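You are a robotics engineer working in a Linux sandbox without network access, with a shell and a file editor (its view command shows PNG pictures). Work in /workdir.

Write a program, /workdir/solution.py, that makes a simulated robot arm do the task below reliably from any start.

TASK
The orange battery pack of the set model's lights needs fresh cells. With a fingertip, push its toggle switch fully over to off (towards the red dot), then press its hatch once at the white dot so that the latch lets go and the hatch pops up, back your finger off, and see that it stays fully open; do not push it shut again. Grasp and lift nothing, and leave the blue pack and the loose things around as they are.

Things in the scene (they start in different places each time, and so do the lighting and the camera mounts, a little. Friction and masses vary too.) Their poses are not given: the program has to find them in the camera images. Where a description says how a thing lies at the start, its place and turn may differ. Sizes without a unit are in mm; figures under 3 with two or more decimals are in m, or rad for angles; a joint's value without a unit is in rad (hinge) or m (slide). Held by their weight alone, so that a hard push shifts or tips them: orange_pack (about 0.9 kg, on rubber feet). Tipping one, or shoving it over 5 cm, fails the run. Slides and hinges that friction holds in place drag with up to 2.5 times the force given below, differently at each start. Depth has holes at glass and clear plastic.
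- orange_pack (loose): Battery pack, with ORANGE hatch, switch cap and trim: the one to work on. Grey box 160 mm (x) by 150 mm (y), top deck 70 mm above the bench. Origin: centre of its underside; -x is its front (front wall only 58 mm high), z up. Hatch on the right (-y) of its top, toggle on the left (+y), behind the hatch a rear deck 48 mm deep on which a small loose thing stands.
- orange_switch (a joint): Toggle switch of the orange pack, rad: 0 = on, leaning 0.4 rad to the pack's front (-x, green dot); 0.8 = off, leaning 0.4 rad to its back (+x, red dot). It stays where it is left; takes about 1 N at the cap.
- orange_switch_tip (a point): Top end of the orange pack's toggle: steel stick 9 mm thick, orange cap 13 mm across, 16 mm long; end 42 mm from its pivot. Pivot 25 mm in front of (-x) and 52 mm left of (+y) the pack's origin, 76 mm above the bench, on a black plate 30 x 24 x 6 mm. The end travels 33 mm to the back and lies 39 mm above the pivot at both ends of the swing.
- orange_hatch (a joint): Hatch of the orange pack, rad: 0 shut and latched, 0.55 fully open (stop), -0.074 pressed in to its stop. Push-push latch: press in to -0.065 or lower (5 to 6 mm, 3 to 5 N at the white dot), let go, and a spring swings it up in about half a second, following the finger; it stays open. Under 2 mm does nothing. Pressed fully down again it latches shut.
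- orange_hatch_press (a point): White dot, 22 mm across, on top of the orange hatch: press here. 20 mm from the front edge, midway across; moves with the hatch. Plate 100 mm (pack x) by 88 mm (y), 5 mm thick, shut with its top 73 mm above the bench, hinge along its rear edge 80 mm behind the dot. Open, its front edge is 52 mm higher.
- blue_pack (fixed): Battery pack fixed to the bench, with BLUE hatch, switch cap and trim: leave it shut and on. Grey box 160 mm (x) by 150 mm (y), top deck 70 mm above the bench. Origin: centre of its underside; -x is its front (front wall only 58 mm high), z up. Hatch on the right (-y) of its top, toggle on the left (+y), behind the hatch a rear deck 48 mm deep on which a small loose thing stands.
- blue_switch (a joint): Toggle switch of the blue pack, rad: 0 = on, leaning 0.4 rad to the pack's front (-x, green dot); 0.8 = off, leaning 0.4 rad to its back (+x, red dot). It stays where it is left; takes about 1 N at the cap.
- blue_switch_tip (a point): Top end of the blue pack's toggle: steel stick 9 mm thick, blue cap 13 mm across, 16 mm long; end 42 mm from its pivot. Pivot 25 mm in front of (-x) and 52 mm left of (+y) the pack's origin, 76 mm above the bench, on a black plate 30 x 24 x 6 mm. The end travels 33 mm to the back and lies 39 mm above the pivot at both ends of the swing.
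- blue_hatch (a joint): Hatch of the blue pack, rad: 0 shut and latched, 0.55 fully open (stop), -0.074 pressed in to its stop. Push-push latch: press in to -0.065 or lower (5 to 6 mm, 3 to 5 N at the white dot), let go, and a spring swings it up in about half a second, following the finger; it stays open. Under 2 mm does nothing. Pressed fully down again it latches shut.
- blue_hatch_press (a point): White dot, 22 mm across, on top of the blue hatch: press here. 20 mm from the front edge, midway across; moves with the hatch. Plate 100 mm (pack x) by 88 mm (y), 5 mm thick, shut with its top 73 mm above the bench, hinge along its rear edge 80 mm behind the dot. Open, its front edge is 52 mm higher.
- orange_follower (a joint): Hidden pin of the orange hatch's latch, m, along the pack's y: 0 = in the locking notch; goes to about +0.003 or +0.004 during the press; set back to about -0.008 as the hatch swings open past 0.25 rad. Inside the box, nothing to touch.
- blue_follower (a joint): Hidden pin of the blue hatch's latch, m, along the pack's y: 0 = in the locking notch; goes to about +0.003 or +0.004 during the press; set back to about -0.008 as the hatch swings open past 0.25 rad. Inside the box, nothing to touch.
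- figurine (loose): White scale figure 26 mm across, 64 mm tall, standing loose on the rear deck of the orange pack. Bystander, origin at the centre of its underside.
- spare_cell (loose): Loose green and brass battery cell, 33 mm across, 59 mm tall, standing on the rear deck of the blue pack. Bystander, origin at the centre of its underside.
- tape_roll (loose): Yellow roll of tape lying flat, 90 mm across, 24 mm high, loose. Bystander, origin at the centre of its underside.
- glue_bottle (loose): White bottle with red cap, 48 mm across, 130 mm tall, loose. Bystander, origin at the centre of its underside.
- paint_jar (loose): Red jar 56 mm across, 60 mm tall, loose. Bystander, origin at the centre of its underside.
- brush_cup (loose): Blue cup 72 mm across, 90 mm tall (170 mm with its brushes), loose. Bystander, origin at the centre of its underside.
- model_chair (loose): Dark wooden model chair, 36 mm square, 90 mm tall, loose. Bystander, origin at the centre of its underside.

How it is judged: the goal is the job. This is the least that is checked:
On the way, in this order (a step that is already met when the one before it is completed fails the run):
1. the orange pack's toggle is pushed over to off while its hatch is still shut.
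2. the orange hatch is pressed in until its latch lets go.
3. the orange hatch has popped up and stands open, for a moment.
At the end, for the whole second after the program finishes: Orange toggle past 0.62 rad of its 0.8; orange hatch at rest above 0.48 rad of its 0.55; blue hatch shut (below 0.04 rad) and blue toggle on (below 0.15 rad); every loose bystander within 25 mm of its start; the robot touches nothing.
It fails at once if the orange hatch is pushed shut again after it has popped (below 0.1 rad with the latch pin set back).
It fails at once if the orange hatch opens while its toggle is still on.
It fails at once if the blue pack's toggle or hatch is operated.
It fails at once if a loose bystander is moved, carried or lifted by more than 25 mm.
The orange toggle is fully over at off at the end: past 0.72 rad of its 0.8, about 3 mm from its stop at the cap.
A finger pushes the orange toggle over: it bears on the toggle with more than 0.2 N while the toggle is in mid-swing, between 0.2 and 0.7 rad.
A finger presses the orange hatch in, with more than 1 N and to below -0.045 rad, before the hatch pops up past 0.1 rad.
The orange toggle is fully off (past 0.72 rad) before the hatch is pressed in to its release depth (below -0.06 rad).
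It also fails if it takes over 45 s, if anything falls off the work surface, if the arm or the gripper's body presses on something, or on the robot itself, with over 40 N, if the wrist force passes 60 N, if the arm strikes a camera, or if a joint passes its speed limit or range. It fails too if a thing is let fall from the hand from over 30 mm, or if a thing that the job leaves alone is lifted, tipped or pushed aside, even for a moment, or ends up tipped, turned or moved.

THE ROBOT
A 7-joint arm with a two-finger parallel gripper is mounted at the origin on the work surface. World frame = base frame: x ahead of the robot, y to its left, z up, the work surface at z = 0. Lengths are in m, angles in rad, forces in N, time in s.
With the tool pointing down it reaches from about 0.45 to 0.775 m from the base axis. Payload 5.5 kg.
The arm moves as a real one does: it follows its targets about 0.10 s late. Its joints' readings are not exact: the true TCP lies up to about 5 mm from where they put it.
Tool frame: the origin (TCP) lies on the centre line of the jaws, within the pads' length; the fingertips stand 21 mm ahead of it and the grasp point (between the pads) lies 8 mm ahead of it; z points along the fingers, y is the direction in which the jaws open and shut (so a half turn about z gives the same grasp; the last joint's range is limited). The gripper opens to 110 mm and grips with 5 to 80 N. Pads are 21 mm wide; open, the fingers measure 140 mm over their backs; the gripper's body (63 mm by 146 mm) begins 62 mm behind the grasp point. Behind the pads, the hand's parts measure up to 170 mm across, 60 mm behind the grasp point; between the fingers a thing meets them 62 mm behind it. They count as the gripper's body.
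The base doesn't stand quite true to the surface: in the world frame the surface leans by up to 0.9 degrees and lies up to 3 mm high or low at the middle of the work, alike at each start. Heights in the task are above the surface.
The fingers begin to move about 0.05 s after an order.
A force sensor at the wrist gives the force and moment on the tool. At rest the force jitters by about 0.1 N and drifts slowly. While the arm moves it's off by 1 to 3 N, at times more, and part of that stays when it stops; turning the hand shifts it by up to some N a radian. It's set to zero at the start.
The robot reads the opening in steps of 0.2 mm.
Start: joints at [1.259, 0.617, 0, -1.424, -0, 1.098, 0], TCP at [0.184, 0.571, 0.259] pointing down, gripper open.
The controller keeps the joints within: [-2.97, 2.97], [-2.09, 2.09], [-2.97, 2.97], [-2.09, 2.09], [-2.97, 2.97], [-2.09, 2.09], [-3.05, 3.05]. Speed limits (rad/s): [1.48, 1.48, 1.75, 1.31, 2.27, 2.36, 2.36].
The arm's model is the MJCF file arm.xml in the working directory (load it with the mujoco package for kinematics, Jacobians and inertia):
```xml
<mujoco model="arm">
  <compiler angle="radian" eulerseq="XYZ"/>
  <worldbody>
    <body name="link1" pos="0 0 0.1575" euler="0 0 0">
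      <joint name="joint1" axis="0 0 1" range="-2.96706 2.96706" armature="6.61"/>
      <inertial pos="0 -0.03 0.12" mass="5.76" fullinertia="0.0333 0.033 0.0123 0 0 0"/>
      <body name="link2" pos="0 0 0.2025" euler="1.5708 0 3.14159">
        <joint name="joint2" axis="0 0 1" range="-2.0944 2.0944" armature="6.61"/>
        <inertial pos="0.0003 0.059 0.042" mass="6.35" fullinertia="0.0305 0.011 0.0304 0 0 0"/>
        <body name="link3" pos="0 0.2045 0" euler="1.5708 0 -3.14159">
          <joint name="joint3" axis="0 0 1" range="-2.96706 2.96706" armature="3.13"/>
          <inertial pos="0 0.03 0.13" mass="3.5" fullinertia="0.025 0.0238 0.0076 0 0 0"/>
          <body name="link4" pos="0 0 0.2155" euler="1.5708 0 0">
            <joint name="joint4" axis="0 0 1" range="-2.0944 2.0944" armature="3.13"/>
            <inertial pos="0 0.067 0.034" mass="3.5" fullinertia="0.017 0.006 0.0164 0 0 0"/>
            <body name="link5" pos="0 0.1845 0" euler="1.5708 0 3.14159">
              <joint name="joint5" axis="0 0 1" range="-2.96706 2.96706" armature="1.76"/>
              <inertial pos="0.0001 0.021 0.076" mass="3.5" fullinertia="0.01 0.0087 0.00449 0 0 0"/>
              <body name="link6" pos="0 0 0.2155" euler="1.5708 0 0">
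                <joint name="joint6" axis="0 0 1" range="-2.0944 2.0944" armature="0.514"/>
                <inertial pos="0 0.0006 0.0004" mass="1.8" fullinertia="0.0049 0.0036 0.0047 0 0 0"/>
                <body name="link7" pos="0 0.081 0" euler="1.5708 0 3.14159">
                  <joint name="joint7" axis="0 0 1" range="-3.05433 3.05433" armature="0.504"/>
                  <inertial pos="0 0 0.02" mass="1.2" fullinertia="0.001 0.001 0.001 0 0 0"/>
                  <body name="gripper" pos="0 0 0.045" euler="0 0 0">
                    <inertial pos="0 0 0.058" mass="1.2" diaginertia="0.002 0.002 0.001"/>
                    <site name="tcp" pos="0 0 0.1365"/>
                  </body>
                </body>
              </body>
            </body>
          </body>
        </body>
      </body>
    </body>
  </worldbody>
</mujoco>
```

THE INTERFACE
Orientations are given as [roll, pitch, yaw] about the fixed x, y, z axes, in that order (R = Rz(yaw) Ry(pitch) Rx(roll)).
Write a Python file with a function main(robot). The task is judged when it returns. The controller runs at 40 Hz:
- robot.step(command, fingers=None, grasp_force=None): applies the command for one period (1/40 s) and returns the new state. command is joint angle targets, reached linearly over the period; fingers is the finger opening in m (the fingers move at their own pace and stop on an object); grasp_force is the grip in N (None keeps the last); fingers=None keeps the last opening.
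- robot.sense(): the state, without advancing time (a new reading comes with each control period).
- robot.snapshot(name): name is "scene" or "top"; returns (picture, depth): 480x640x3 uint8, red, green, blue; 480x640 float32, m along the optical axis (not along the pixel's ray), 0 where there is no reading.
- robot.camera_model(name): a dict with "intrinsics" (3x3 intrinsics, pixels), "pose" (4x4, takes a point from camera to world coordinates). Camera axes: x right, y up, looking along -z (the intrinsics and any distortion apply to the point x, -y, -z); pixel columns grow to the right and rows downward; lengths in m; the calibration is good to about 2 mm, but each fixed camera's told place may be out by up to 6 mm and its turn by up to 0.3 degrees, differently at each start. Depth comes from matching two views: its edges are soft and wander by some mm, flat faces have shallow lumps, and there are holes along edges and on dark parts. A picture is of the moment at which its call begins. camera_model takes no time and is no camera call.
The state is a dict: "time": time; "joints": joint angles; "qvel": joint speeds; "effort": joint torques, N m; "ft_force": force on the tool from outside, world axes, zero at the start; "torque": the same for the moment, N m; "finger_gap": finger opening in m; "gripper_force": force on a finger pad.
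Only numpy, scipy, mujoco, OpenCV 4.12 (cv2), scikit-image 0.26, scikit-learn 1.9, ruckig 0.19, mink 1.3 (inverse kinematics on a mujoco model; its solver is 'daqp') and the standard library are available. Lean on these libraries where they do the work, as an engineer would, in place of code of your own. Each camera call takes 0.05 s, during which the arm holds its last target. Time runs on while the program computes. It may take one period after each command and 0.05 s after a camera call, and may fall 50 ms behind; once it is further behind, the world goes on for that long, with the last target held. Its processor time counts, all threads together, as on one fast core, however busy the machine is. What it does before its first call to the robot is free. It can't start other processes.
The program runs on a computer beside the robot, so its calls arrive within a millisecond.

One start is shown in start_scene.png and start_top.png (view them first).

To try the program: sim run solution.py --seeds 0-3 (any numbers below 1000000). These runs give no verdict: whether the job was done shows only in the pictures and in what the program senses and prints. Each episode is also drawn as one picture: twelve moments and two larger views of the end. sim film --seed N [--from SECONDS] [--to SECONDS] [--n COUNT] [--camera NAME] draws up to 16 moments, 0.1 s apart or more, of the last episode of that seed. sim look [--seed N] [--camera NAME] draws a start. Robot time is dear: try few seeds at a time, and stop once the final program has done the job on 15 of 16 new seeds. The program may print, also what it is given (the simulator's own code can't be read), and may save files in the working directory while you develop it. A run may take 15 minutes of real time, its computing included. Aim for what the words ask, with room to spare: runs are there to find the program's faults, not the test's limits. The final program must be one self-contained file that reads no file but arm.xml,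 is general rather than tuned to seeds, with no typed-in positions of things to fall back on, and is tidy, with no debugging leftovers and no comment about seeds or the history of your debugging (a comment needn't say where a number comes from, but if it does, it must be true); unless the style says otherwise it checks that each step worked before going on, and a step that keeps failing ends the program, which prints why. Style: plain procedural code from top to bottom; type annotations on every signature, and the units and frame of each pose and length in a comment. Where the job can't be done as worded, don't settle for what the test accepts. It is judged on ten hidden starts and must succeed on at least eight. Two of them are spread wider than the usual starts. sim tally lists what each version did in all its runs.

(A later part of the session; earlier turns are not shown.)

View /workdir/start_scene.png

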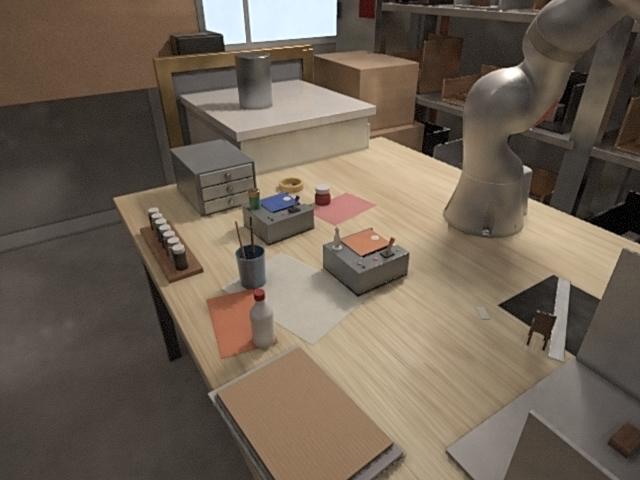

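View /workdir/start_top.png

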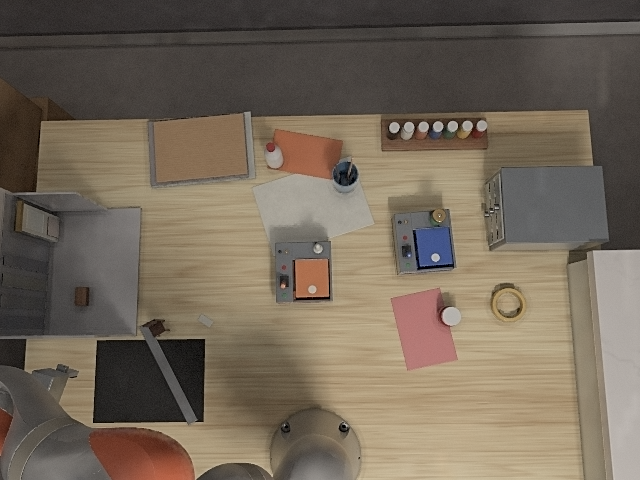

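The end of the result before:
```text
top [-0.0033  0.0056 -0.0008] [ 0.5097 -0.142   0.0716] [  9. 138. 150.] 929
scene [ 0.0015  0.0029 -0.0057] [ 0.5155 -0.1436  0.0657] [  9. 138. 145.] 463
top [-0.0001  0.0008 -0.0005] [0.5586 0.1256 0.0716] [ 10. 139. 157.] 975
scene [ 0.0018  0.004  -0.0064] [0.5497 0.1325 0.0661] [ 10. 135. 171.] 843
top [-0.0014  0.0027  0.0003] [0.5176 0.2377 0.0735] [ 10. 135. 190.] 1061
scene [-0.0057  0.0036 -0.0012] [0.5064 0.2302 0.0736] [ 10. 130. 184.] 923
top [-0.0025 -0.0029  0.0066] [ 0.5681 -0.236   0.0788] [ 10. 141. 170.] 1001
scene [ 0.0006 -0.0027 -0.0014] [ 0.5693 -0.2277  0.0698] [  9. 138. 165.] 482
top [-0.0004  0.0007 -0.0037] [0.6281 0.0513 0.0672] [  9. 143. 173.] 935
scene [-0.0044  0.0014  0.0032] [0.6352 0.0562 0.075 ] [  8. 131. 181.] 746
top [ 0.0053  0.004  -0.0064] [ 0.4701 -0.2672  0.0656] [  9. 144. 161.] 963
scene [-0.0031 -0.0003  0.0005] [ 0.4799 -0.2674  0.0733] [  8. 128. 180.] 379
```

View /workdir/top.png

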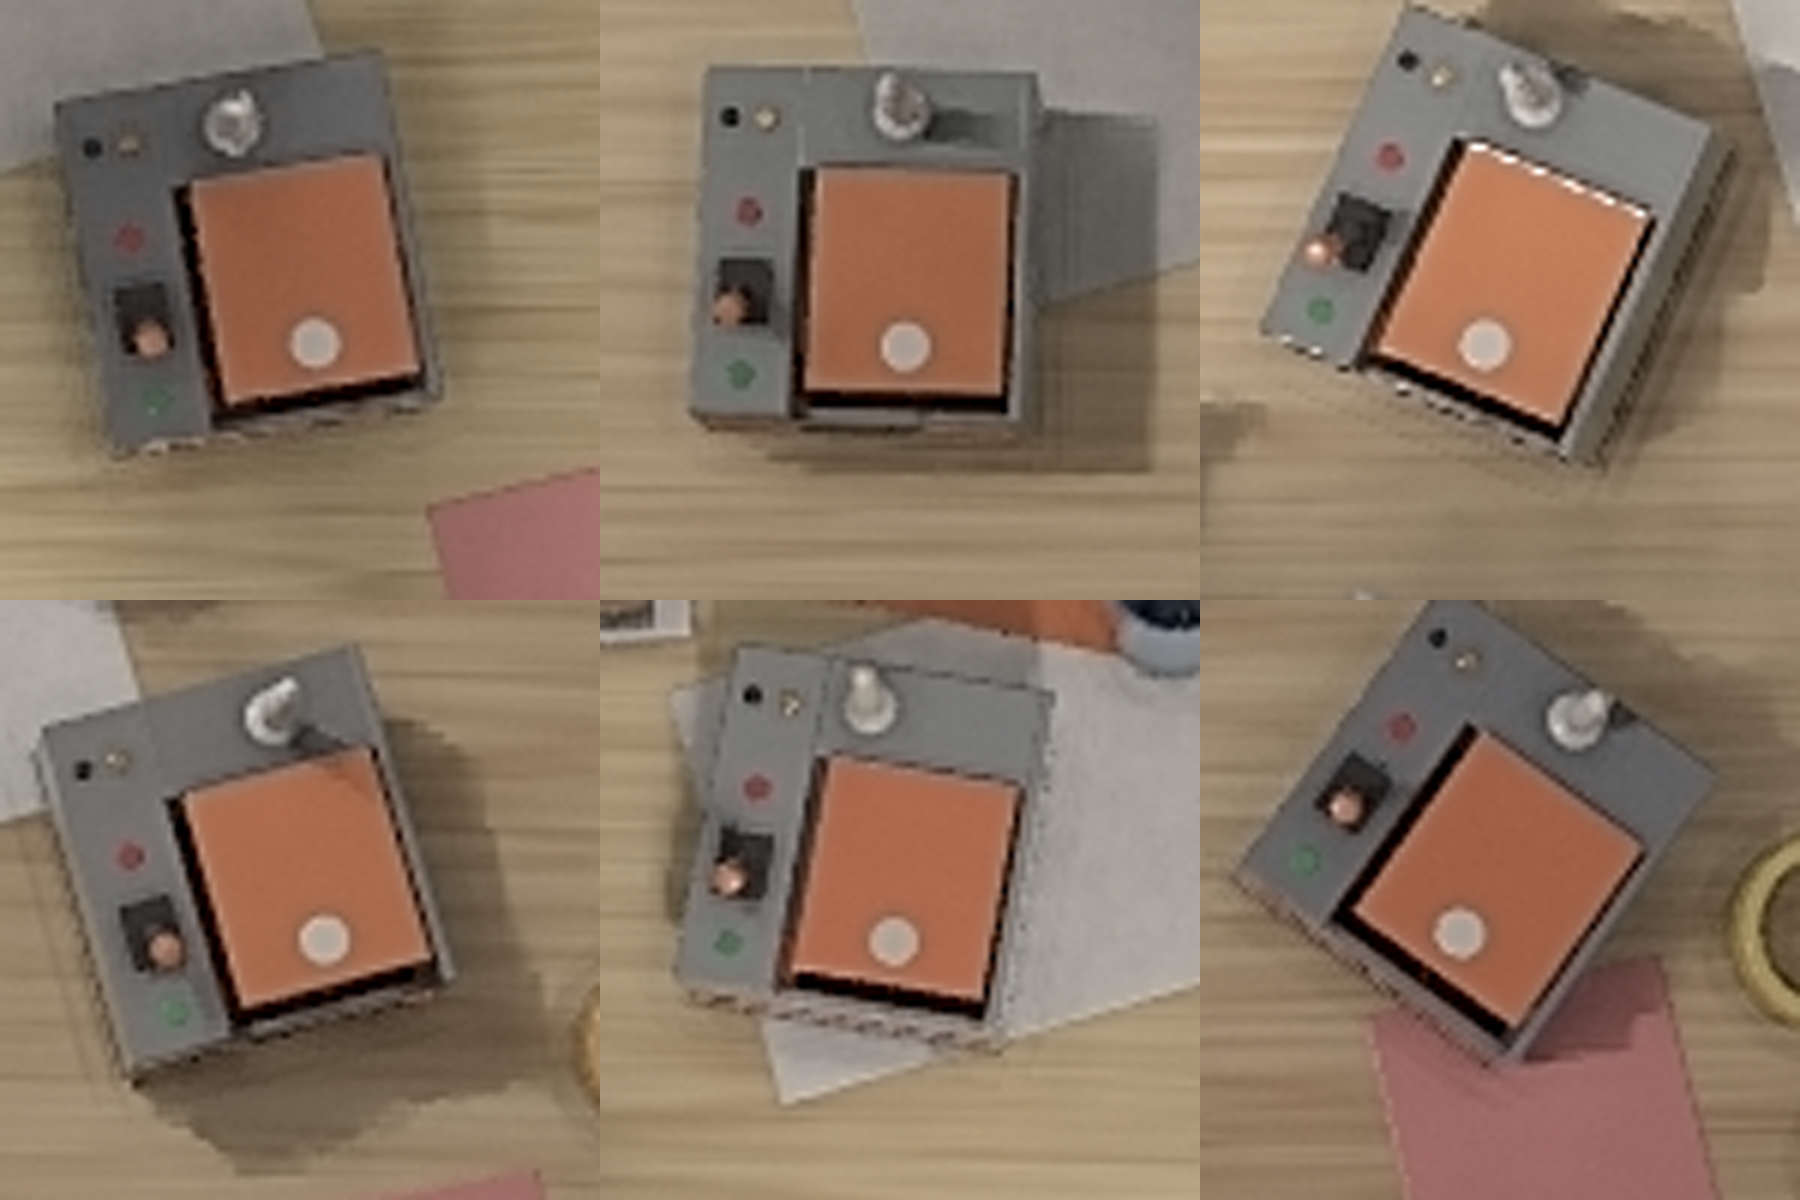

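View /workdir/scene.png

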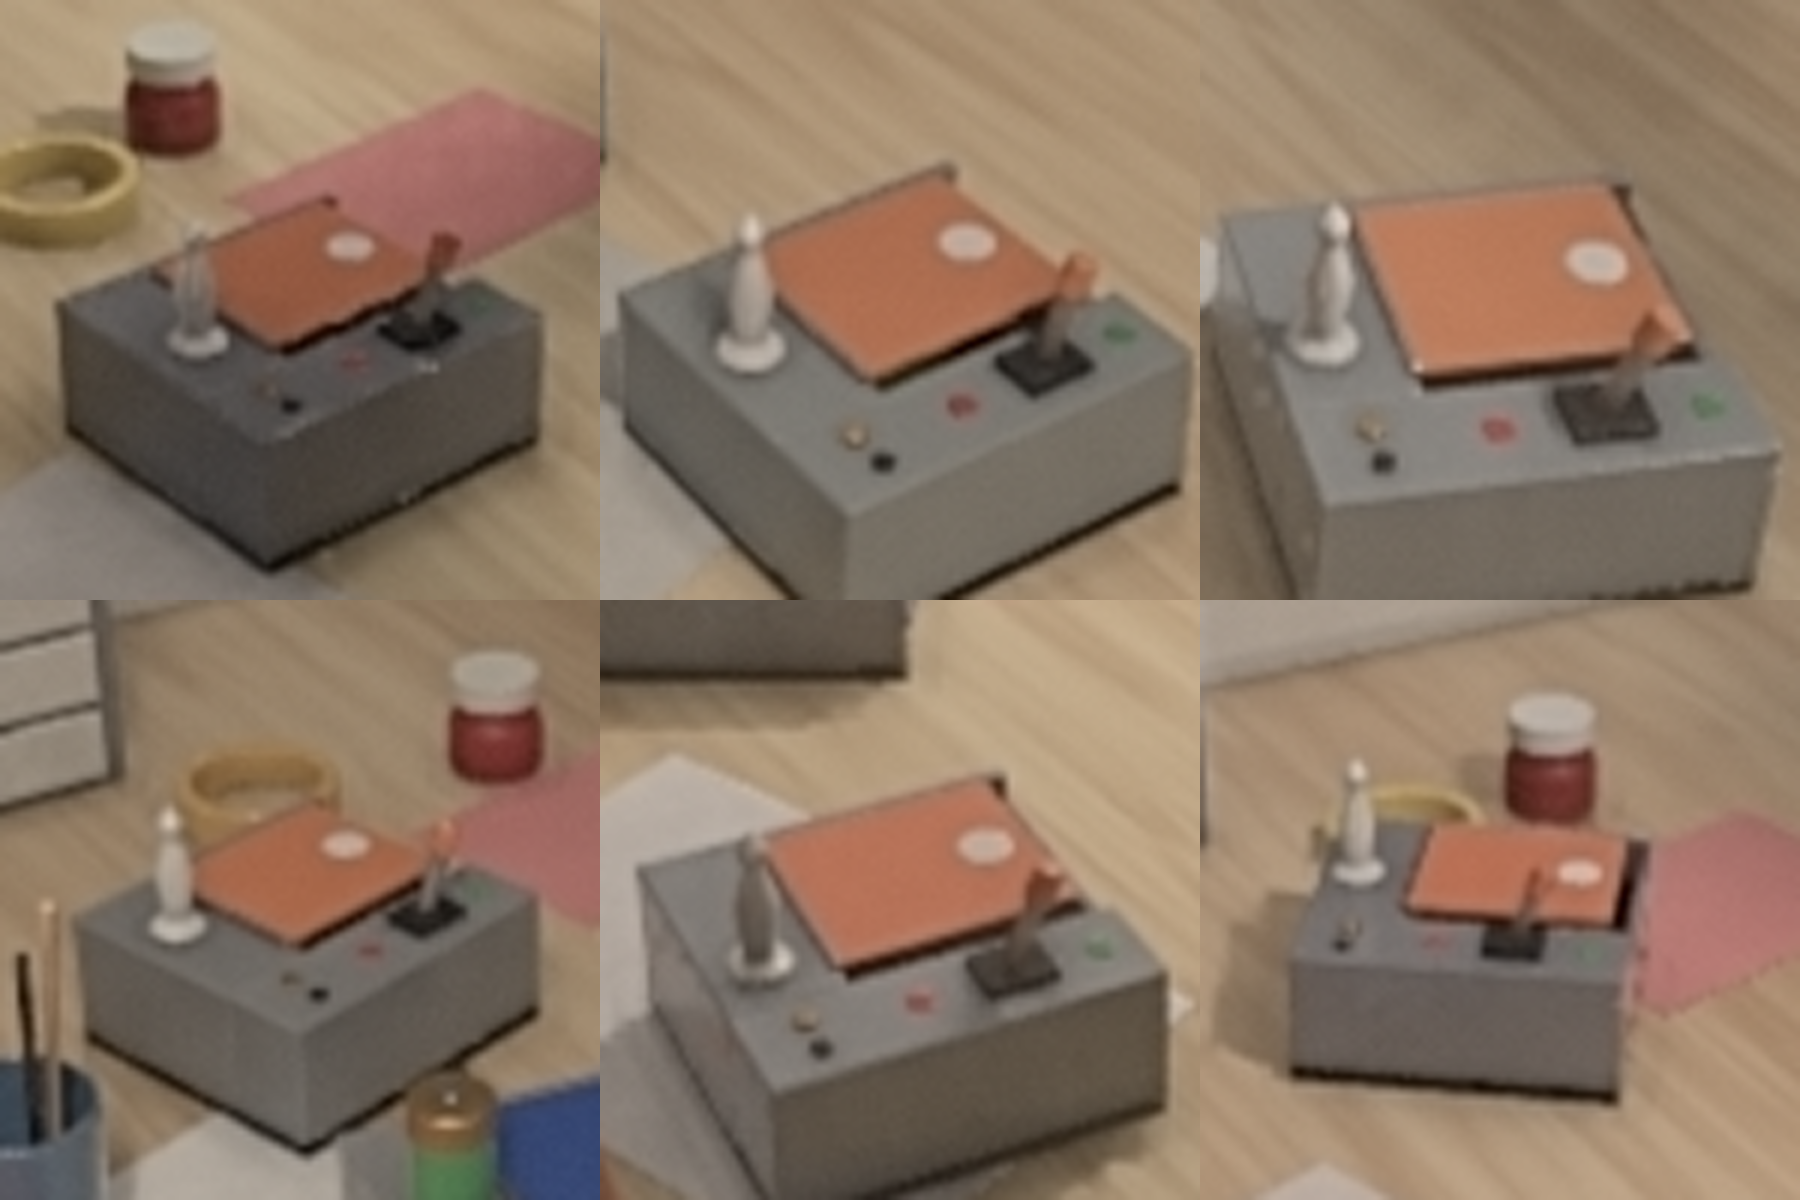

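```bash
cd /workdir; cat > per.py <<'E'
import numpy as np, glob, cv2
fs=sorted(glob.glob('data/s*.npz'))
D=[np.load(f) for f in fs]
def cloud(dep,K,T):
    v,u=np.mgrid[:480,:640]
    p=np.stack([(u-K[0,2])/K[0,0]*dep,-(v-K[1,2])/K[1,1]*dep,-dep],-1)
    return p@T[:3,:3].T+T[:3,3]
def proj(P,K,T):
    p=(P-T[:3,3])@T[:3,:3]
    return np.stack([K[0,2]+K[0,0]*p[...,0]/-p[...,2],K[1,2]+K[1,1]*p[...,1]/p[...,2]],-1).astype('f4')
out=[]
for d in D:
    c='top';K,T=d[c+'_K'],d[c+'_T']
    dep=np.median(d[c+'_d'],0); P=cloud(dep,K,T)
    rgb=d[c+'_rgb'].mean(0).astype('u1'); h=cv2.cvtColor(rgb,cv2.COLOR_RGB2HSV)
    W=(P[...,0]>.3)&(P[...,0]<.85)&(abs(P[...,1])<.45)&(dep>0)
    m=W&(h[...,0]<15)&(h[...,1]>110)&(abs(P[...,2]-.073)<.015)
    n,l,s,ce=cv2.connectedComponentsWithStats(m.astype('u1')); k=1+s[1:,4].argmax()
    c0=P[l==k].mean(0)
    def ortho(c0,yaw,dz=0):
        a,b=np.mgrid[-150:151,-150:151]*1e-3
        G=c0+np.stack([a*np.cos(yaw)-b*np.sin(yaw),a*np.sin(yaw)+b*np.cos(yaw),0*a+dz],-1)
        return cv2.remap(rgb,proj(G,K,T),None,cv2.INTER_CUBIC)
    o=ortho(c0,0).astype('f4'); s=o[...,0]-o[...,2]; r=o[...,0]-o[...,1]
    m=(r>.5*np.median(r[140:160,140:160])).astype('u1')
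    n,l=cv2.connectedComponents(m); m=(l==l[150,150]).astype('u1')
    cs,_=cv2.findContours(m,cv2.RETR_EXTERNAL,cv2.CHAIN_APPROX_NONE); f=cv2.drawContours(m*0,cs,0,1,-1)
    dot=np.argwhere(f>m).mean(0); pts=np.argwhere(f); cen=pts.mean(0)
    R=cv2.minAreaRect(pts.astype('f4')); yaw0=np.arctan2(*(cen-dot)[::-1]); yaw=yaw0+(np.radians(R[2])-yaw0+np.pi/4)%(np.pi/2)-np.pi/4
    print(R[1],np.degrees([yaw0,yaw]),np.linalg.norm(cen-dot))
    o=ortho(c0+np.r_[(cen-150)*1e-3,0],yaw,-.003)[50:270,60:280]
    o=cv2.resize(o,None,fx=3,fy=3)
    for i in range(0,220,10):
        for j in range(0,220,10): cv2.circle(o,(j*3+1,i*3+1),3 if (i==100 or j==90) else 1,(0,255,255),-1)
    out.append(o[::-1,::-1,::-1])
cv2.imwrite('a.png',np.vstack([np.hstack(out[:3]),np.hstack(out[3:])]))
E
python per.py
```

View /workdir/a.png

```text
(100.9295654296875, 90.93119049072266) [8.62603131 7.76516628] 28.590491228168492
(89.0, 100.0) [ 1.58729782e-01 -1.27222187e-14] 28.899751311966174
(91.61540222167969, 100.76924133300781) [-21.39224239 -22.61986542] 28.630249608664037
(100.8226547241211, 90.24588775634766) [17.97619265 15.94539547] 28.763462026945216
(92.32528686523438, 101.73423767089844) [-8.01279934 -8.24632263] 28.16856073620193
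(90.60000610351562, 102.60001373291016) [-36.33068507 -36.86989975] 28.624800590404824
```

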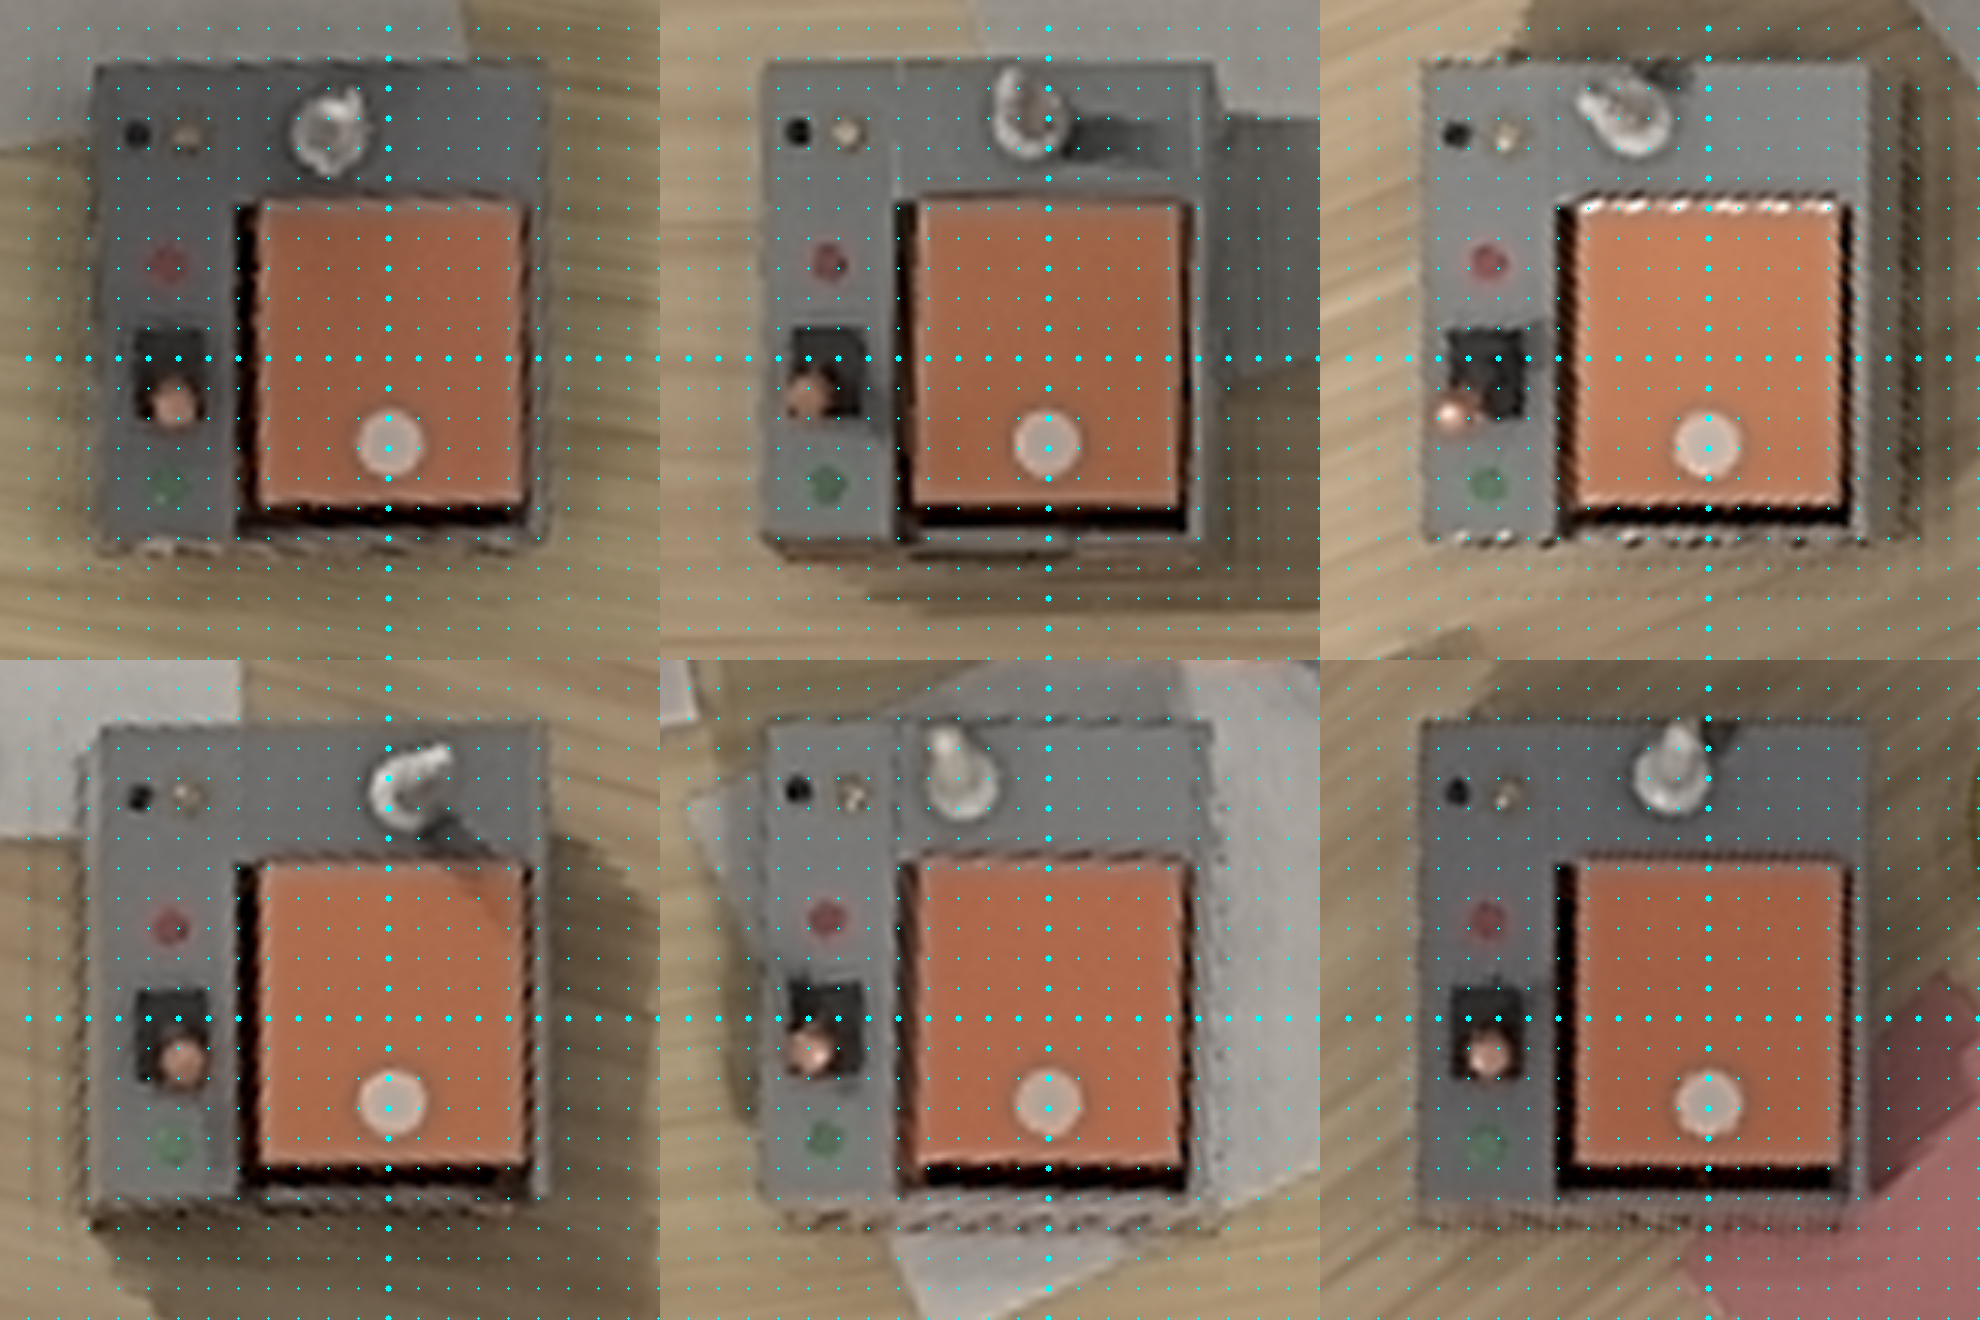

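```bash
cd /workdir; cat > ex.py <<'E'
import numpy as np, cv2, mujoco, mink, pickle
from ruckig import Ruckig, InputParameter, Trajectory
from scipy.spatial.transform import Rotation as Ro
M=mujoco.MjModel.from_xml_path('arm.xml'); C=mink.Configuration(M)
task=mink.FrameTask('tcp','site',1.,1.); post=mink.PostureTask(M,[0,0,.02,0,0,0,0]); post.set_target(np.zeros(7))
def cloud(dep,K,T):
    v,u=np.mgrid[:480,:640]
    p=np.stack([(u-K[0,2])/K[0,0]*dep,-(v-K[1,2])/K[1,1]*dep,-dep],-1)
    return p@T[:3,:3].T+T[:3,3]
def proj(P,K,T):
    p=(P-T[:3,3])@T[:3,:3]
    return np.stack([K[0,2]+K[0,0]*p[...,0]/-p[...,2],K[1,2]+K[1,1]*p[...,1]/p[...,2]],-1).astype('f4')
def fk(q):
    C.update(q); T=C.get_transform_frame_to_world('tcp','site').as_matrix(); return T[:3,3]+.021*T[:3,2]
def ik(p,yaw,q,n=3):
    R=Ro.from_euler('xyz',[np.pi,0,yaw]).as_matrix(); C.update(q)
    task.set_target(mink.SE3.from_rotation_and_translation(mink.SO3.from_matrix(R),p-.021*R[:,2]))
    for _ in range(n): C.integrate_inplace(mink.solve_ik(C,[task,post],1.,'daqp',1e-4),1.)
    return C.q.copy()
def traj(a,b,v,acc):
    i=InputParameter(len(a)); i.current_position=list(a); i.target_position=list(b); n=len(a)
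    i.max_velocity=[v]*n;i.max_acceleration=[acc]*n;i.max_jerk=[acc*6]*n; t=Trajectory(n); Ruckig(n).calculate(i,t)
    return [np.array(t.at_time(min(x,t.duration))[0]) for x in np.arange(.025,t.duration+.025,.025)]
def main(robot):
    rgb,dep=robot.snapshot('top'); m=robot.camera_model('top'); K,T=m['intrinsics'],m['pose']
    P=cloud(dep,K,T); h=cv2.cvtColor(rgb,cv2.COLOR_RGB2HSV)
    W=(P[...,0]>.3)&(P[...,0]<.85)&(abs(P[...,1])<.45)&(dep>0)
    m=W&(h[...,0]<15)&(h[...,1]>110)&(abs(P[...,2]-.073)<.015)
    n,l,s,ce=cv2.connectedComponentsWithStats(m.astype('u1')); k=1+s[1:,4].argmax(); c0=P[l==k].mean(0)
    a,b=np.mgrid[-150:151,-150:151]*1e-3
    o=cv2.remap(rgb,proj(c0+np.stack([a,b,0*a],-1),K,T),None,cv2.INTER_CUBIC).astype('f4');r=o[...,0]-o[...,1]
    m=(r>.5*np.median(r[140:160,140:160])).astype('u1')
    n,l=cv2.connectedComponents(m); m=(l==l[150,150]).astype('u1')
    cs,_=cv2.findContours(m,cv2.RETR_EXTERNAL,cv2.CHAIN_APPROX_NONE); f=cv2.drawContours(m*0,cs,0,1,-1)
    dot=np.argwhere(f>m).mean(0); cen=np.argwhere(f).mean(0); yaw=np.arctan2(*(cen-dot)[::-1])
    R=Ro.from_euler('z',yaw).as_matrix(); O=c0+np.r_[(cen-150)*1e-3,0]-R@[-.02,-.021,.073]
    print(O,yaw)
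    log=[];pics=[];S={'q':robot.sense()['joints'],'p':None,'ph':''}
    def step(q):
        S['q']=q; s=robot.step(q,0.,20); log.append((S['ph'],s['time'],R.T@(fk(q)-O),R.T@(fk(s['joints'])-O),R.T@s['ft_force'],R.T@s['torque'])); return log[-1]
    hy=yaw+np.pi/2
    def at(p): S['p']=np.array(p); return step(ik(O+R@p,hy,S['q']))
    def go(p,v=.15):
        for x in traj(S['p'],p,v,.6): at(x)
    def wait(n): return np.mean([step(S['q'])[4] for _ in range(n)][-5:],0)
    def snap(): pics.append([robot.snapshot(c) for c in ('scene','top')])
    def touch(d,v,L,th):
        f0=wait(16); d=np.array(d); p=S['p']
        for i in range(int(L/v*40)):
            e=at(p+d*v*(i+1)/40)
            if -(e[4]-f0)@d>th: break
        wait(12); print(S['ph'],log[-1])
    S['p']=np.array([-.12,.052,.25]); q=ik(O+R@S['p'],hy,np.r_[np.arctan2(O[1],O[0]),S['q'][1:]],30); print(q)
    for x in traj(S['q'],q,1.,2.): step(x)
    go([-.12,.052,.15]); wait(12); snap()
    go([.018,.052,.15]); go([.018,.052,.09]); S['ph']='z'; touch([0,0,-1],.01,.035,2.5); snap(); S['ph']=''
    go([.018,.052,.1]);go([.018,.11,.1]);go([.018,.11,.06]); S['ph']='y'; touch([0,-1,0],.01,.04,2.5); snap(); S['ph']=''
    go([.018,.11,.06]); go([.018,.11,.14]); go([-.115,.052,.14]); go([-.115,.052,.06]);S['ph']='x'; touch([1,0,0],.01,.04,2.5); snap(); S['ph']=''
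    go([-.115,.052,.06]);go([-.115,.052,.106]); go([-.08,.052,.106]); S['ph']='t'; touch([1,0,0],.012,.07,5); snap(); S['ph']=''
    go([-.06,.052,.106]); go([-.06,.052,.14]); go([-.05,-.021,.14]);go([-.05,-.021,.09]); S['ph']='h'; touch([0,0,-1],.01,.035,8); snap(); S['ph']='up'
    go([-.09,-.021,.17],.08); wait(10); snap()
    pickle.dump((log,pics,O,R,[robot.camera_model(c) for c in ('scene','top')]),open('data/ex.pk','wb'))
E
sim run ex.py --seeds 0
cat > pl.py <<'E'
import pickle,numpy as np,cv2
from ex import proj
log,pics,O,R,cams=pickle.load(open('data/ex.pk','rb'))
np.set_printoptions(precision=2,suppress=True,linewidth=150)
for i,e in enumerate(log):
    if e[0] and i%3==0: print(e[0],round(e[1],2),e[2]*1e3,e[3]*1e3,e[4])
x,y=proj(O+[0,0,.14],cams[0]['intrinsics'],cams[0]['pose']).astype(int)
o=[cv2.resize(p[0][0][y-100:y+80,x-70:x+90,::-1],None,fx=3,fy=3,interpolation=cv2.INTER_CUBIC) for p in pics]; o.append(o[0]*0)
cv2.imwrite('a.png',np.vstack([np.hstack(o[:4]),np.hstack(o[4:8])]))
E
python pl.py; ls pics
```

View /workdir/a.png

```text
seed 0: stopped at 1.55 s: the force at the wrist passed 60 N (1.55 s)
  peaks (forces smoothed over 0.04 s; joint_speed as a share of its limit): {'wrist_N': 68.64, 'joint_speed': 0.42}
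  printed:
    [5.40331541e-01 2.47642900e-01 1.68115548e-04] -0.37776334879386364
    [ 6.49558265e-01  5.24793113e-01 -2.00481038e-15 -1.54042686e+00
     -2.83705494e-06  1.07637003e+00  2.59811942e+00]
seed 0 drawn, picture: /workdir/pics/film_7_0.png
1 run
film_7_0.png
Traceback (most recent call last):
  File "/workdir/pl.py", line 3, in <module>
    log,pics,O,R,cams=pickle.load(open('data/ex.pk','rb'))
                                  ~~~~^^^^^^^^^^^^^^^^^^^
FileNotFoundError: [Errno 2] No such file or directory: 'data/ex.pk'
```

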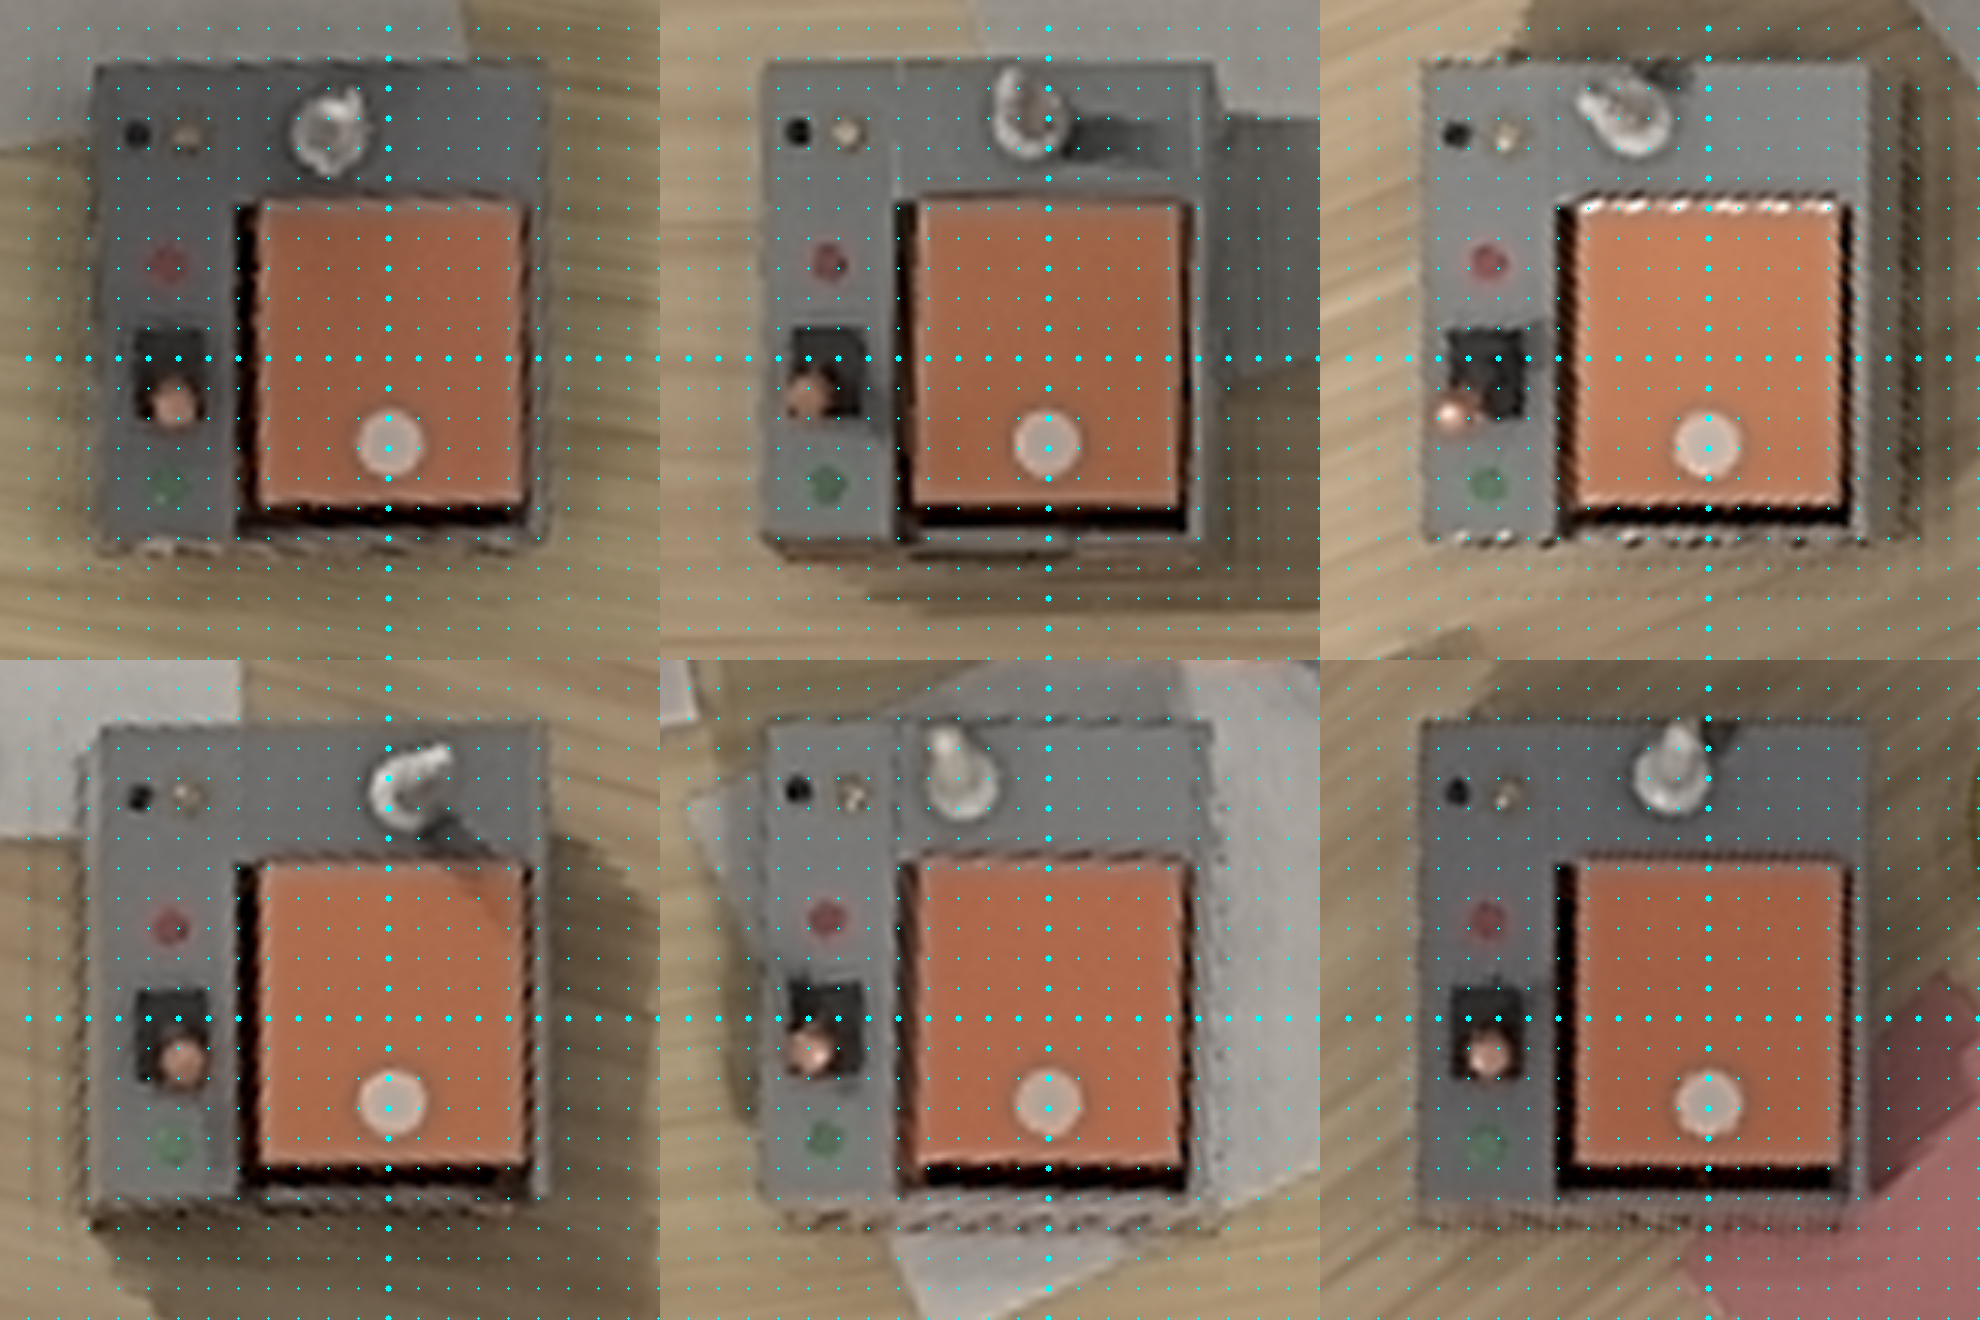

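View /workdir/pics/film_7_0.png

```bash
cd /workdir; cat > hm.py <<'E'
import numpy as np,glob,cv2
from ex import cloud
out=[]
for f in sorted(glob.glob('data/s*.npz'))[:3]:
    d=np.load(f); H=np.zeros((260,320),'f4')
    for c in ('top','scene'):
        P=cloud(d[c+'_d'][0],d[c+'_K'],d[c+'_T'])[d[c+'_d'][0]>0]
        i=((1.1-P[:,0])/.005).astype(int); j=((.9-P[:,1])/.005).astype(int); m=(i>=0)&(i<260)&(j>=0)&(j<320)
        np.maximum.at(H,(i[m],j[m]),P[m,2])
    for y in (.45,.5,.55,.6,.7): print(y,[round(float(H[int((1.1-x)/.005)-5:int((1.1-x)/.005)+5,int((.9-y)/.005)-5:int((.9-y)/.005)+5].max()),2) for x in np.arange(.25,.8,.05)])
    out.append(cv2.resize(cv2.applyColorMap(np.clip(H/.4*255,0,255).astype('u1'),cv2.COLORMAP_TURBO),None,fx=2,fy=2))
cv2.imwrite('a.png',np.hstack(out))
E
python hm.py
```

View /workdir/a.png

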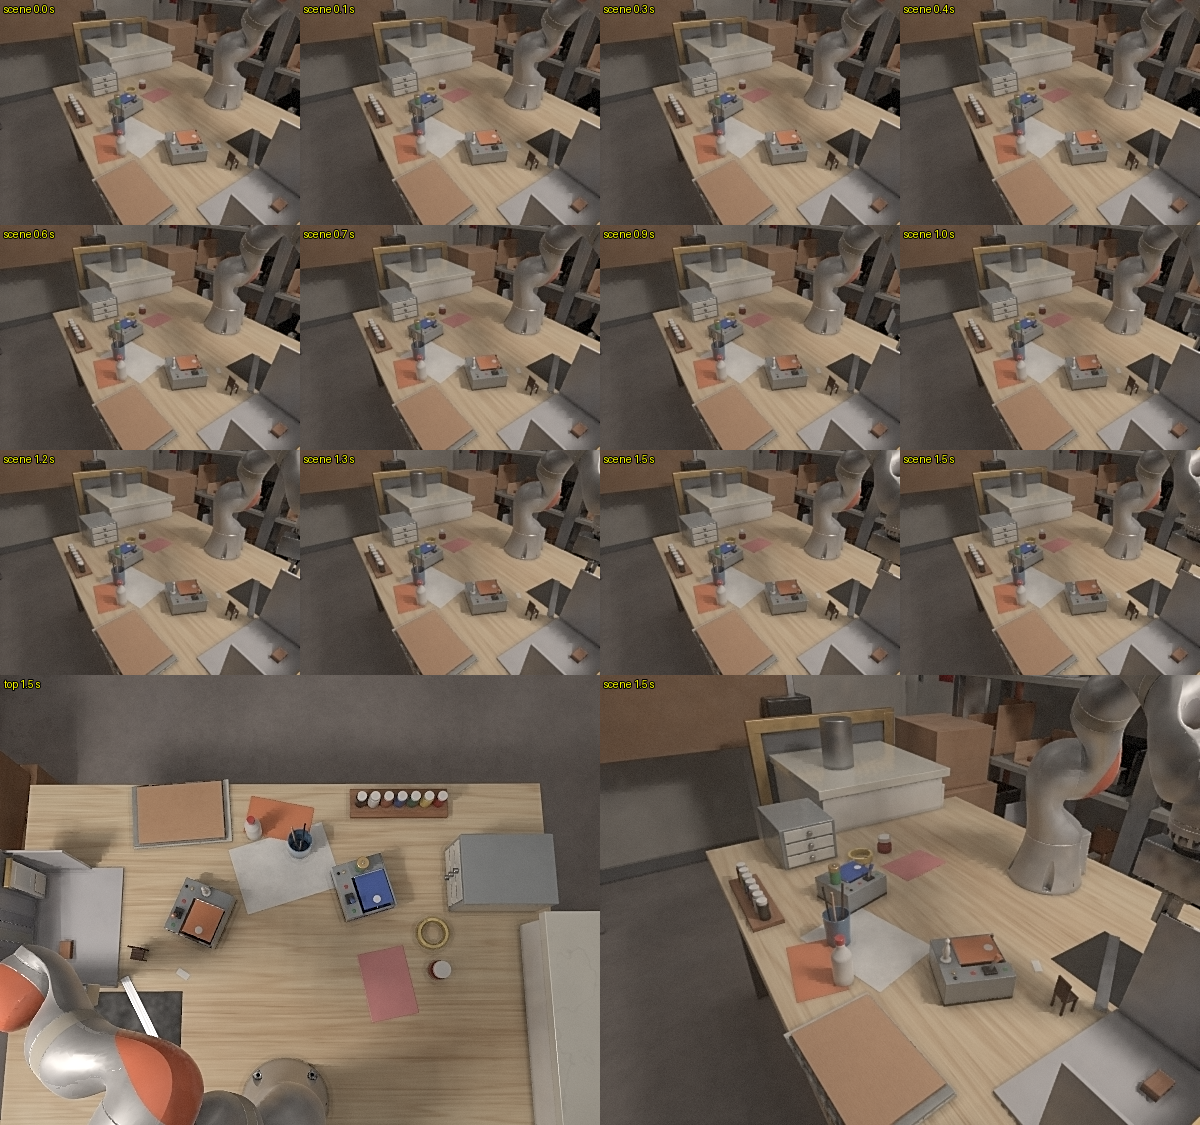

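```text
0.45 [0.6, 0.01, 0.01, 0.02, 0.05, 0.07, 0.01, 0.01, 0.01, 0.01, 0.03]
0.5 [0.6, 0.26, 0.26, 0.02, 0.02, 0.02, 0.02, 0.02, 0.01, 0.01, 0.01]
0.55 [0.57, 0.26, 0.26, 0.02, 0.02, 0.02, 0.08, 0.05, 0.17, 0.01, 0.01]
0.6 [0.37, 0.22, 0.15, 0.02, 0.02, 0.02, 0.05, 0.14, 0.21, 0.2, 0.01]
0.7 [0.05, 0.24, 0.05, 0.02, 0.02, 0.02, 0.03, 0.17, 0.2, 0.19, 0.03]
0.45 [0.61, 0.01, 0.01, 0.01, 0.03, 0.08, 0.08, 0.01, 0.01, 0.01, 0.03]
0.5 [0.61, 0.55, 0.26, 0.02, 0.02, 0.02, 0.03, 0.02, 0.02, 0.02, 0.01]
0.55 [0.53, 0.54, 0.26, 0.02, 0.02, 0.03, 0.08, 0.11, 0.16, 0.01, 0.01]
0.6 [0.36, 0.15, 0.22, 0.02, 0.03, 0.03, 0.06, 0.14, 0.2, 0.2, 0.01]
0.7 [0.04, 0.04, 0.18, 0.02, 0.02, 0.02, 0.04, 0.21, 0.21, 0.21, 0.04]
0.45 [0.61, 0.02, 0.02, 0.08, 0.09, 0.01, 0.01, 0.01, 0.01, 0.01, 0.03]
0.5 [0.6, 0.27, 0.22, 0.02, 0.02, 0.02, 0.04, 0.02, 0.02, 0.01, 0.01]
0.55 [0.5, 0.27, 0.19, 0.02, 0.02, 0.02, 0.06, 0.1, 0.17, 0.02, 0.01]
0.6 [0.39, 0.2, 0.11, 0.03, 0.04, 0.02, 0.06, 0.02, 0.21, 0.21, 0.01]
0.7 [0.21, 0.11, 0.2, 0.02, 0.05, 0.02, 0.02, 0.21, 0.22, 0.21, 0.04]
```

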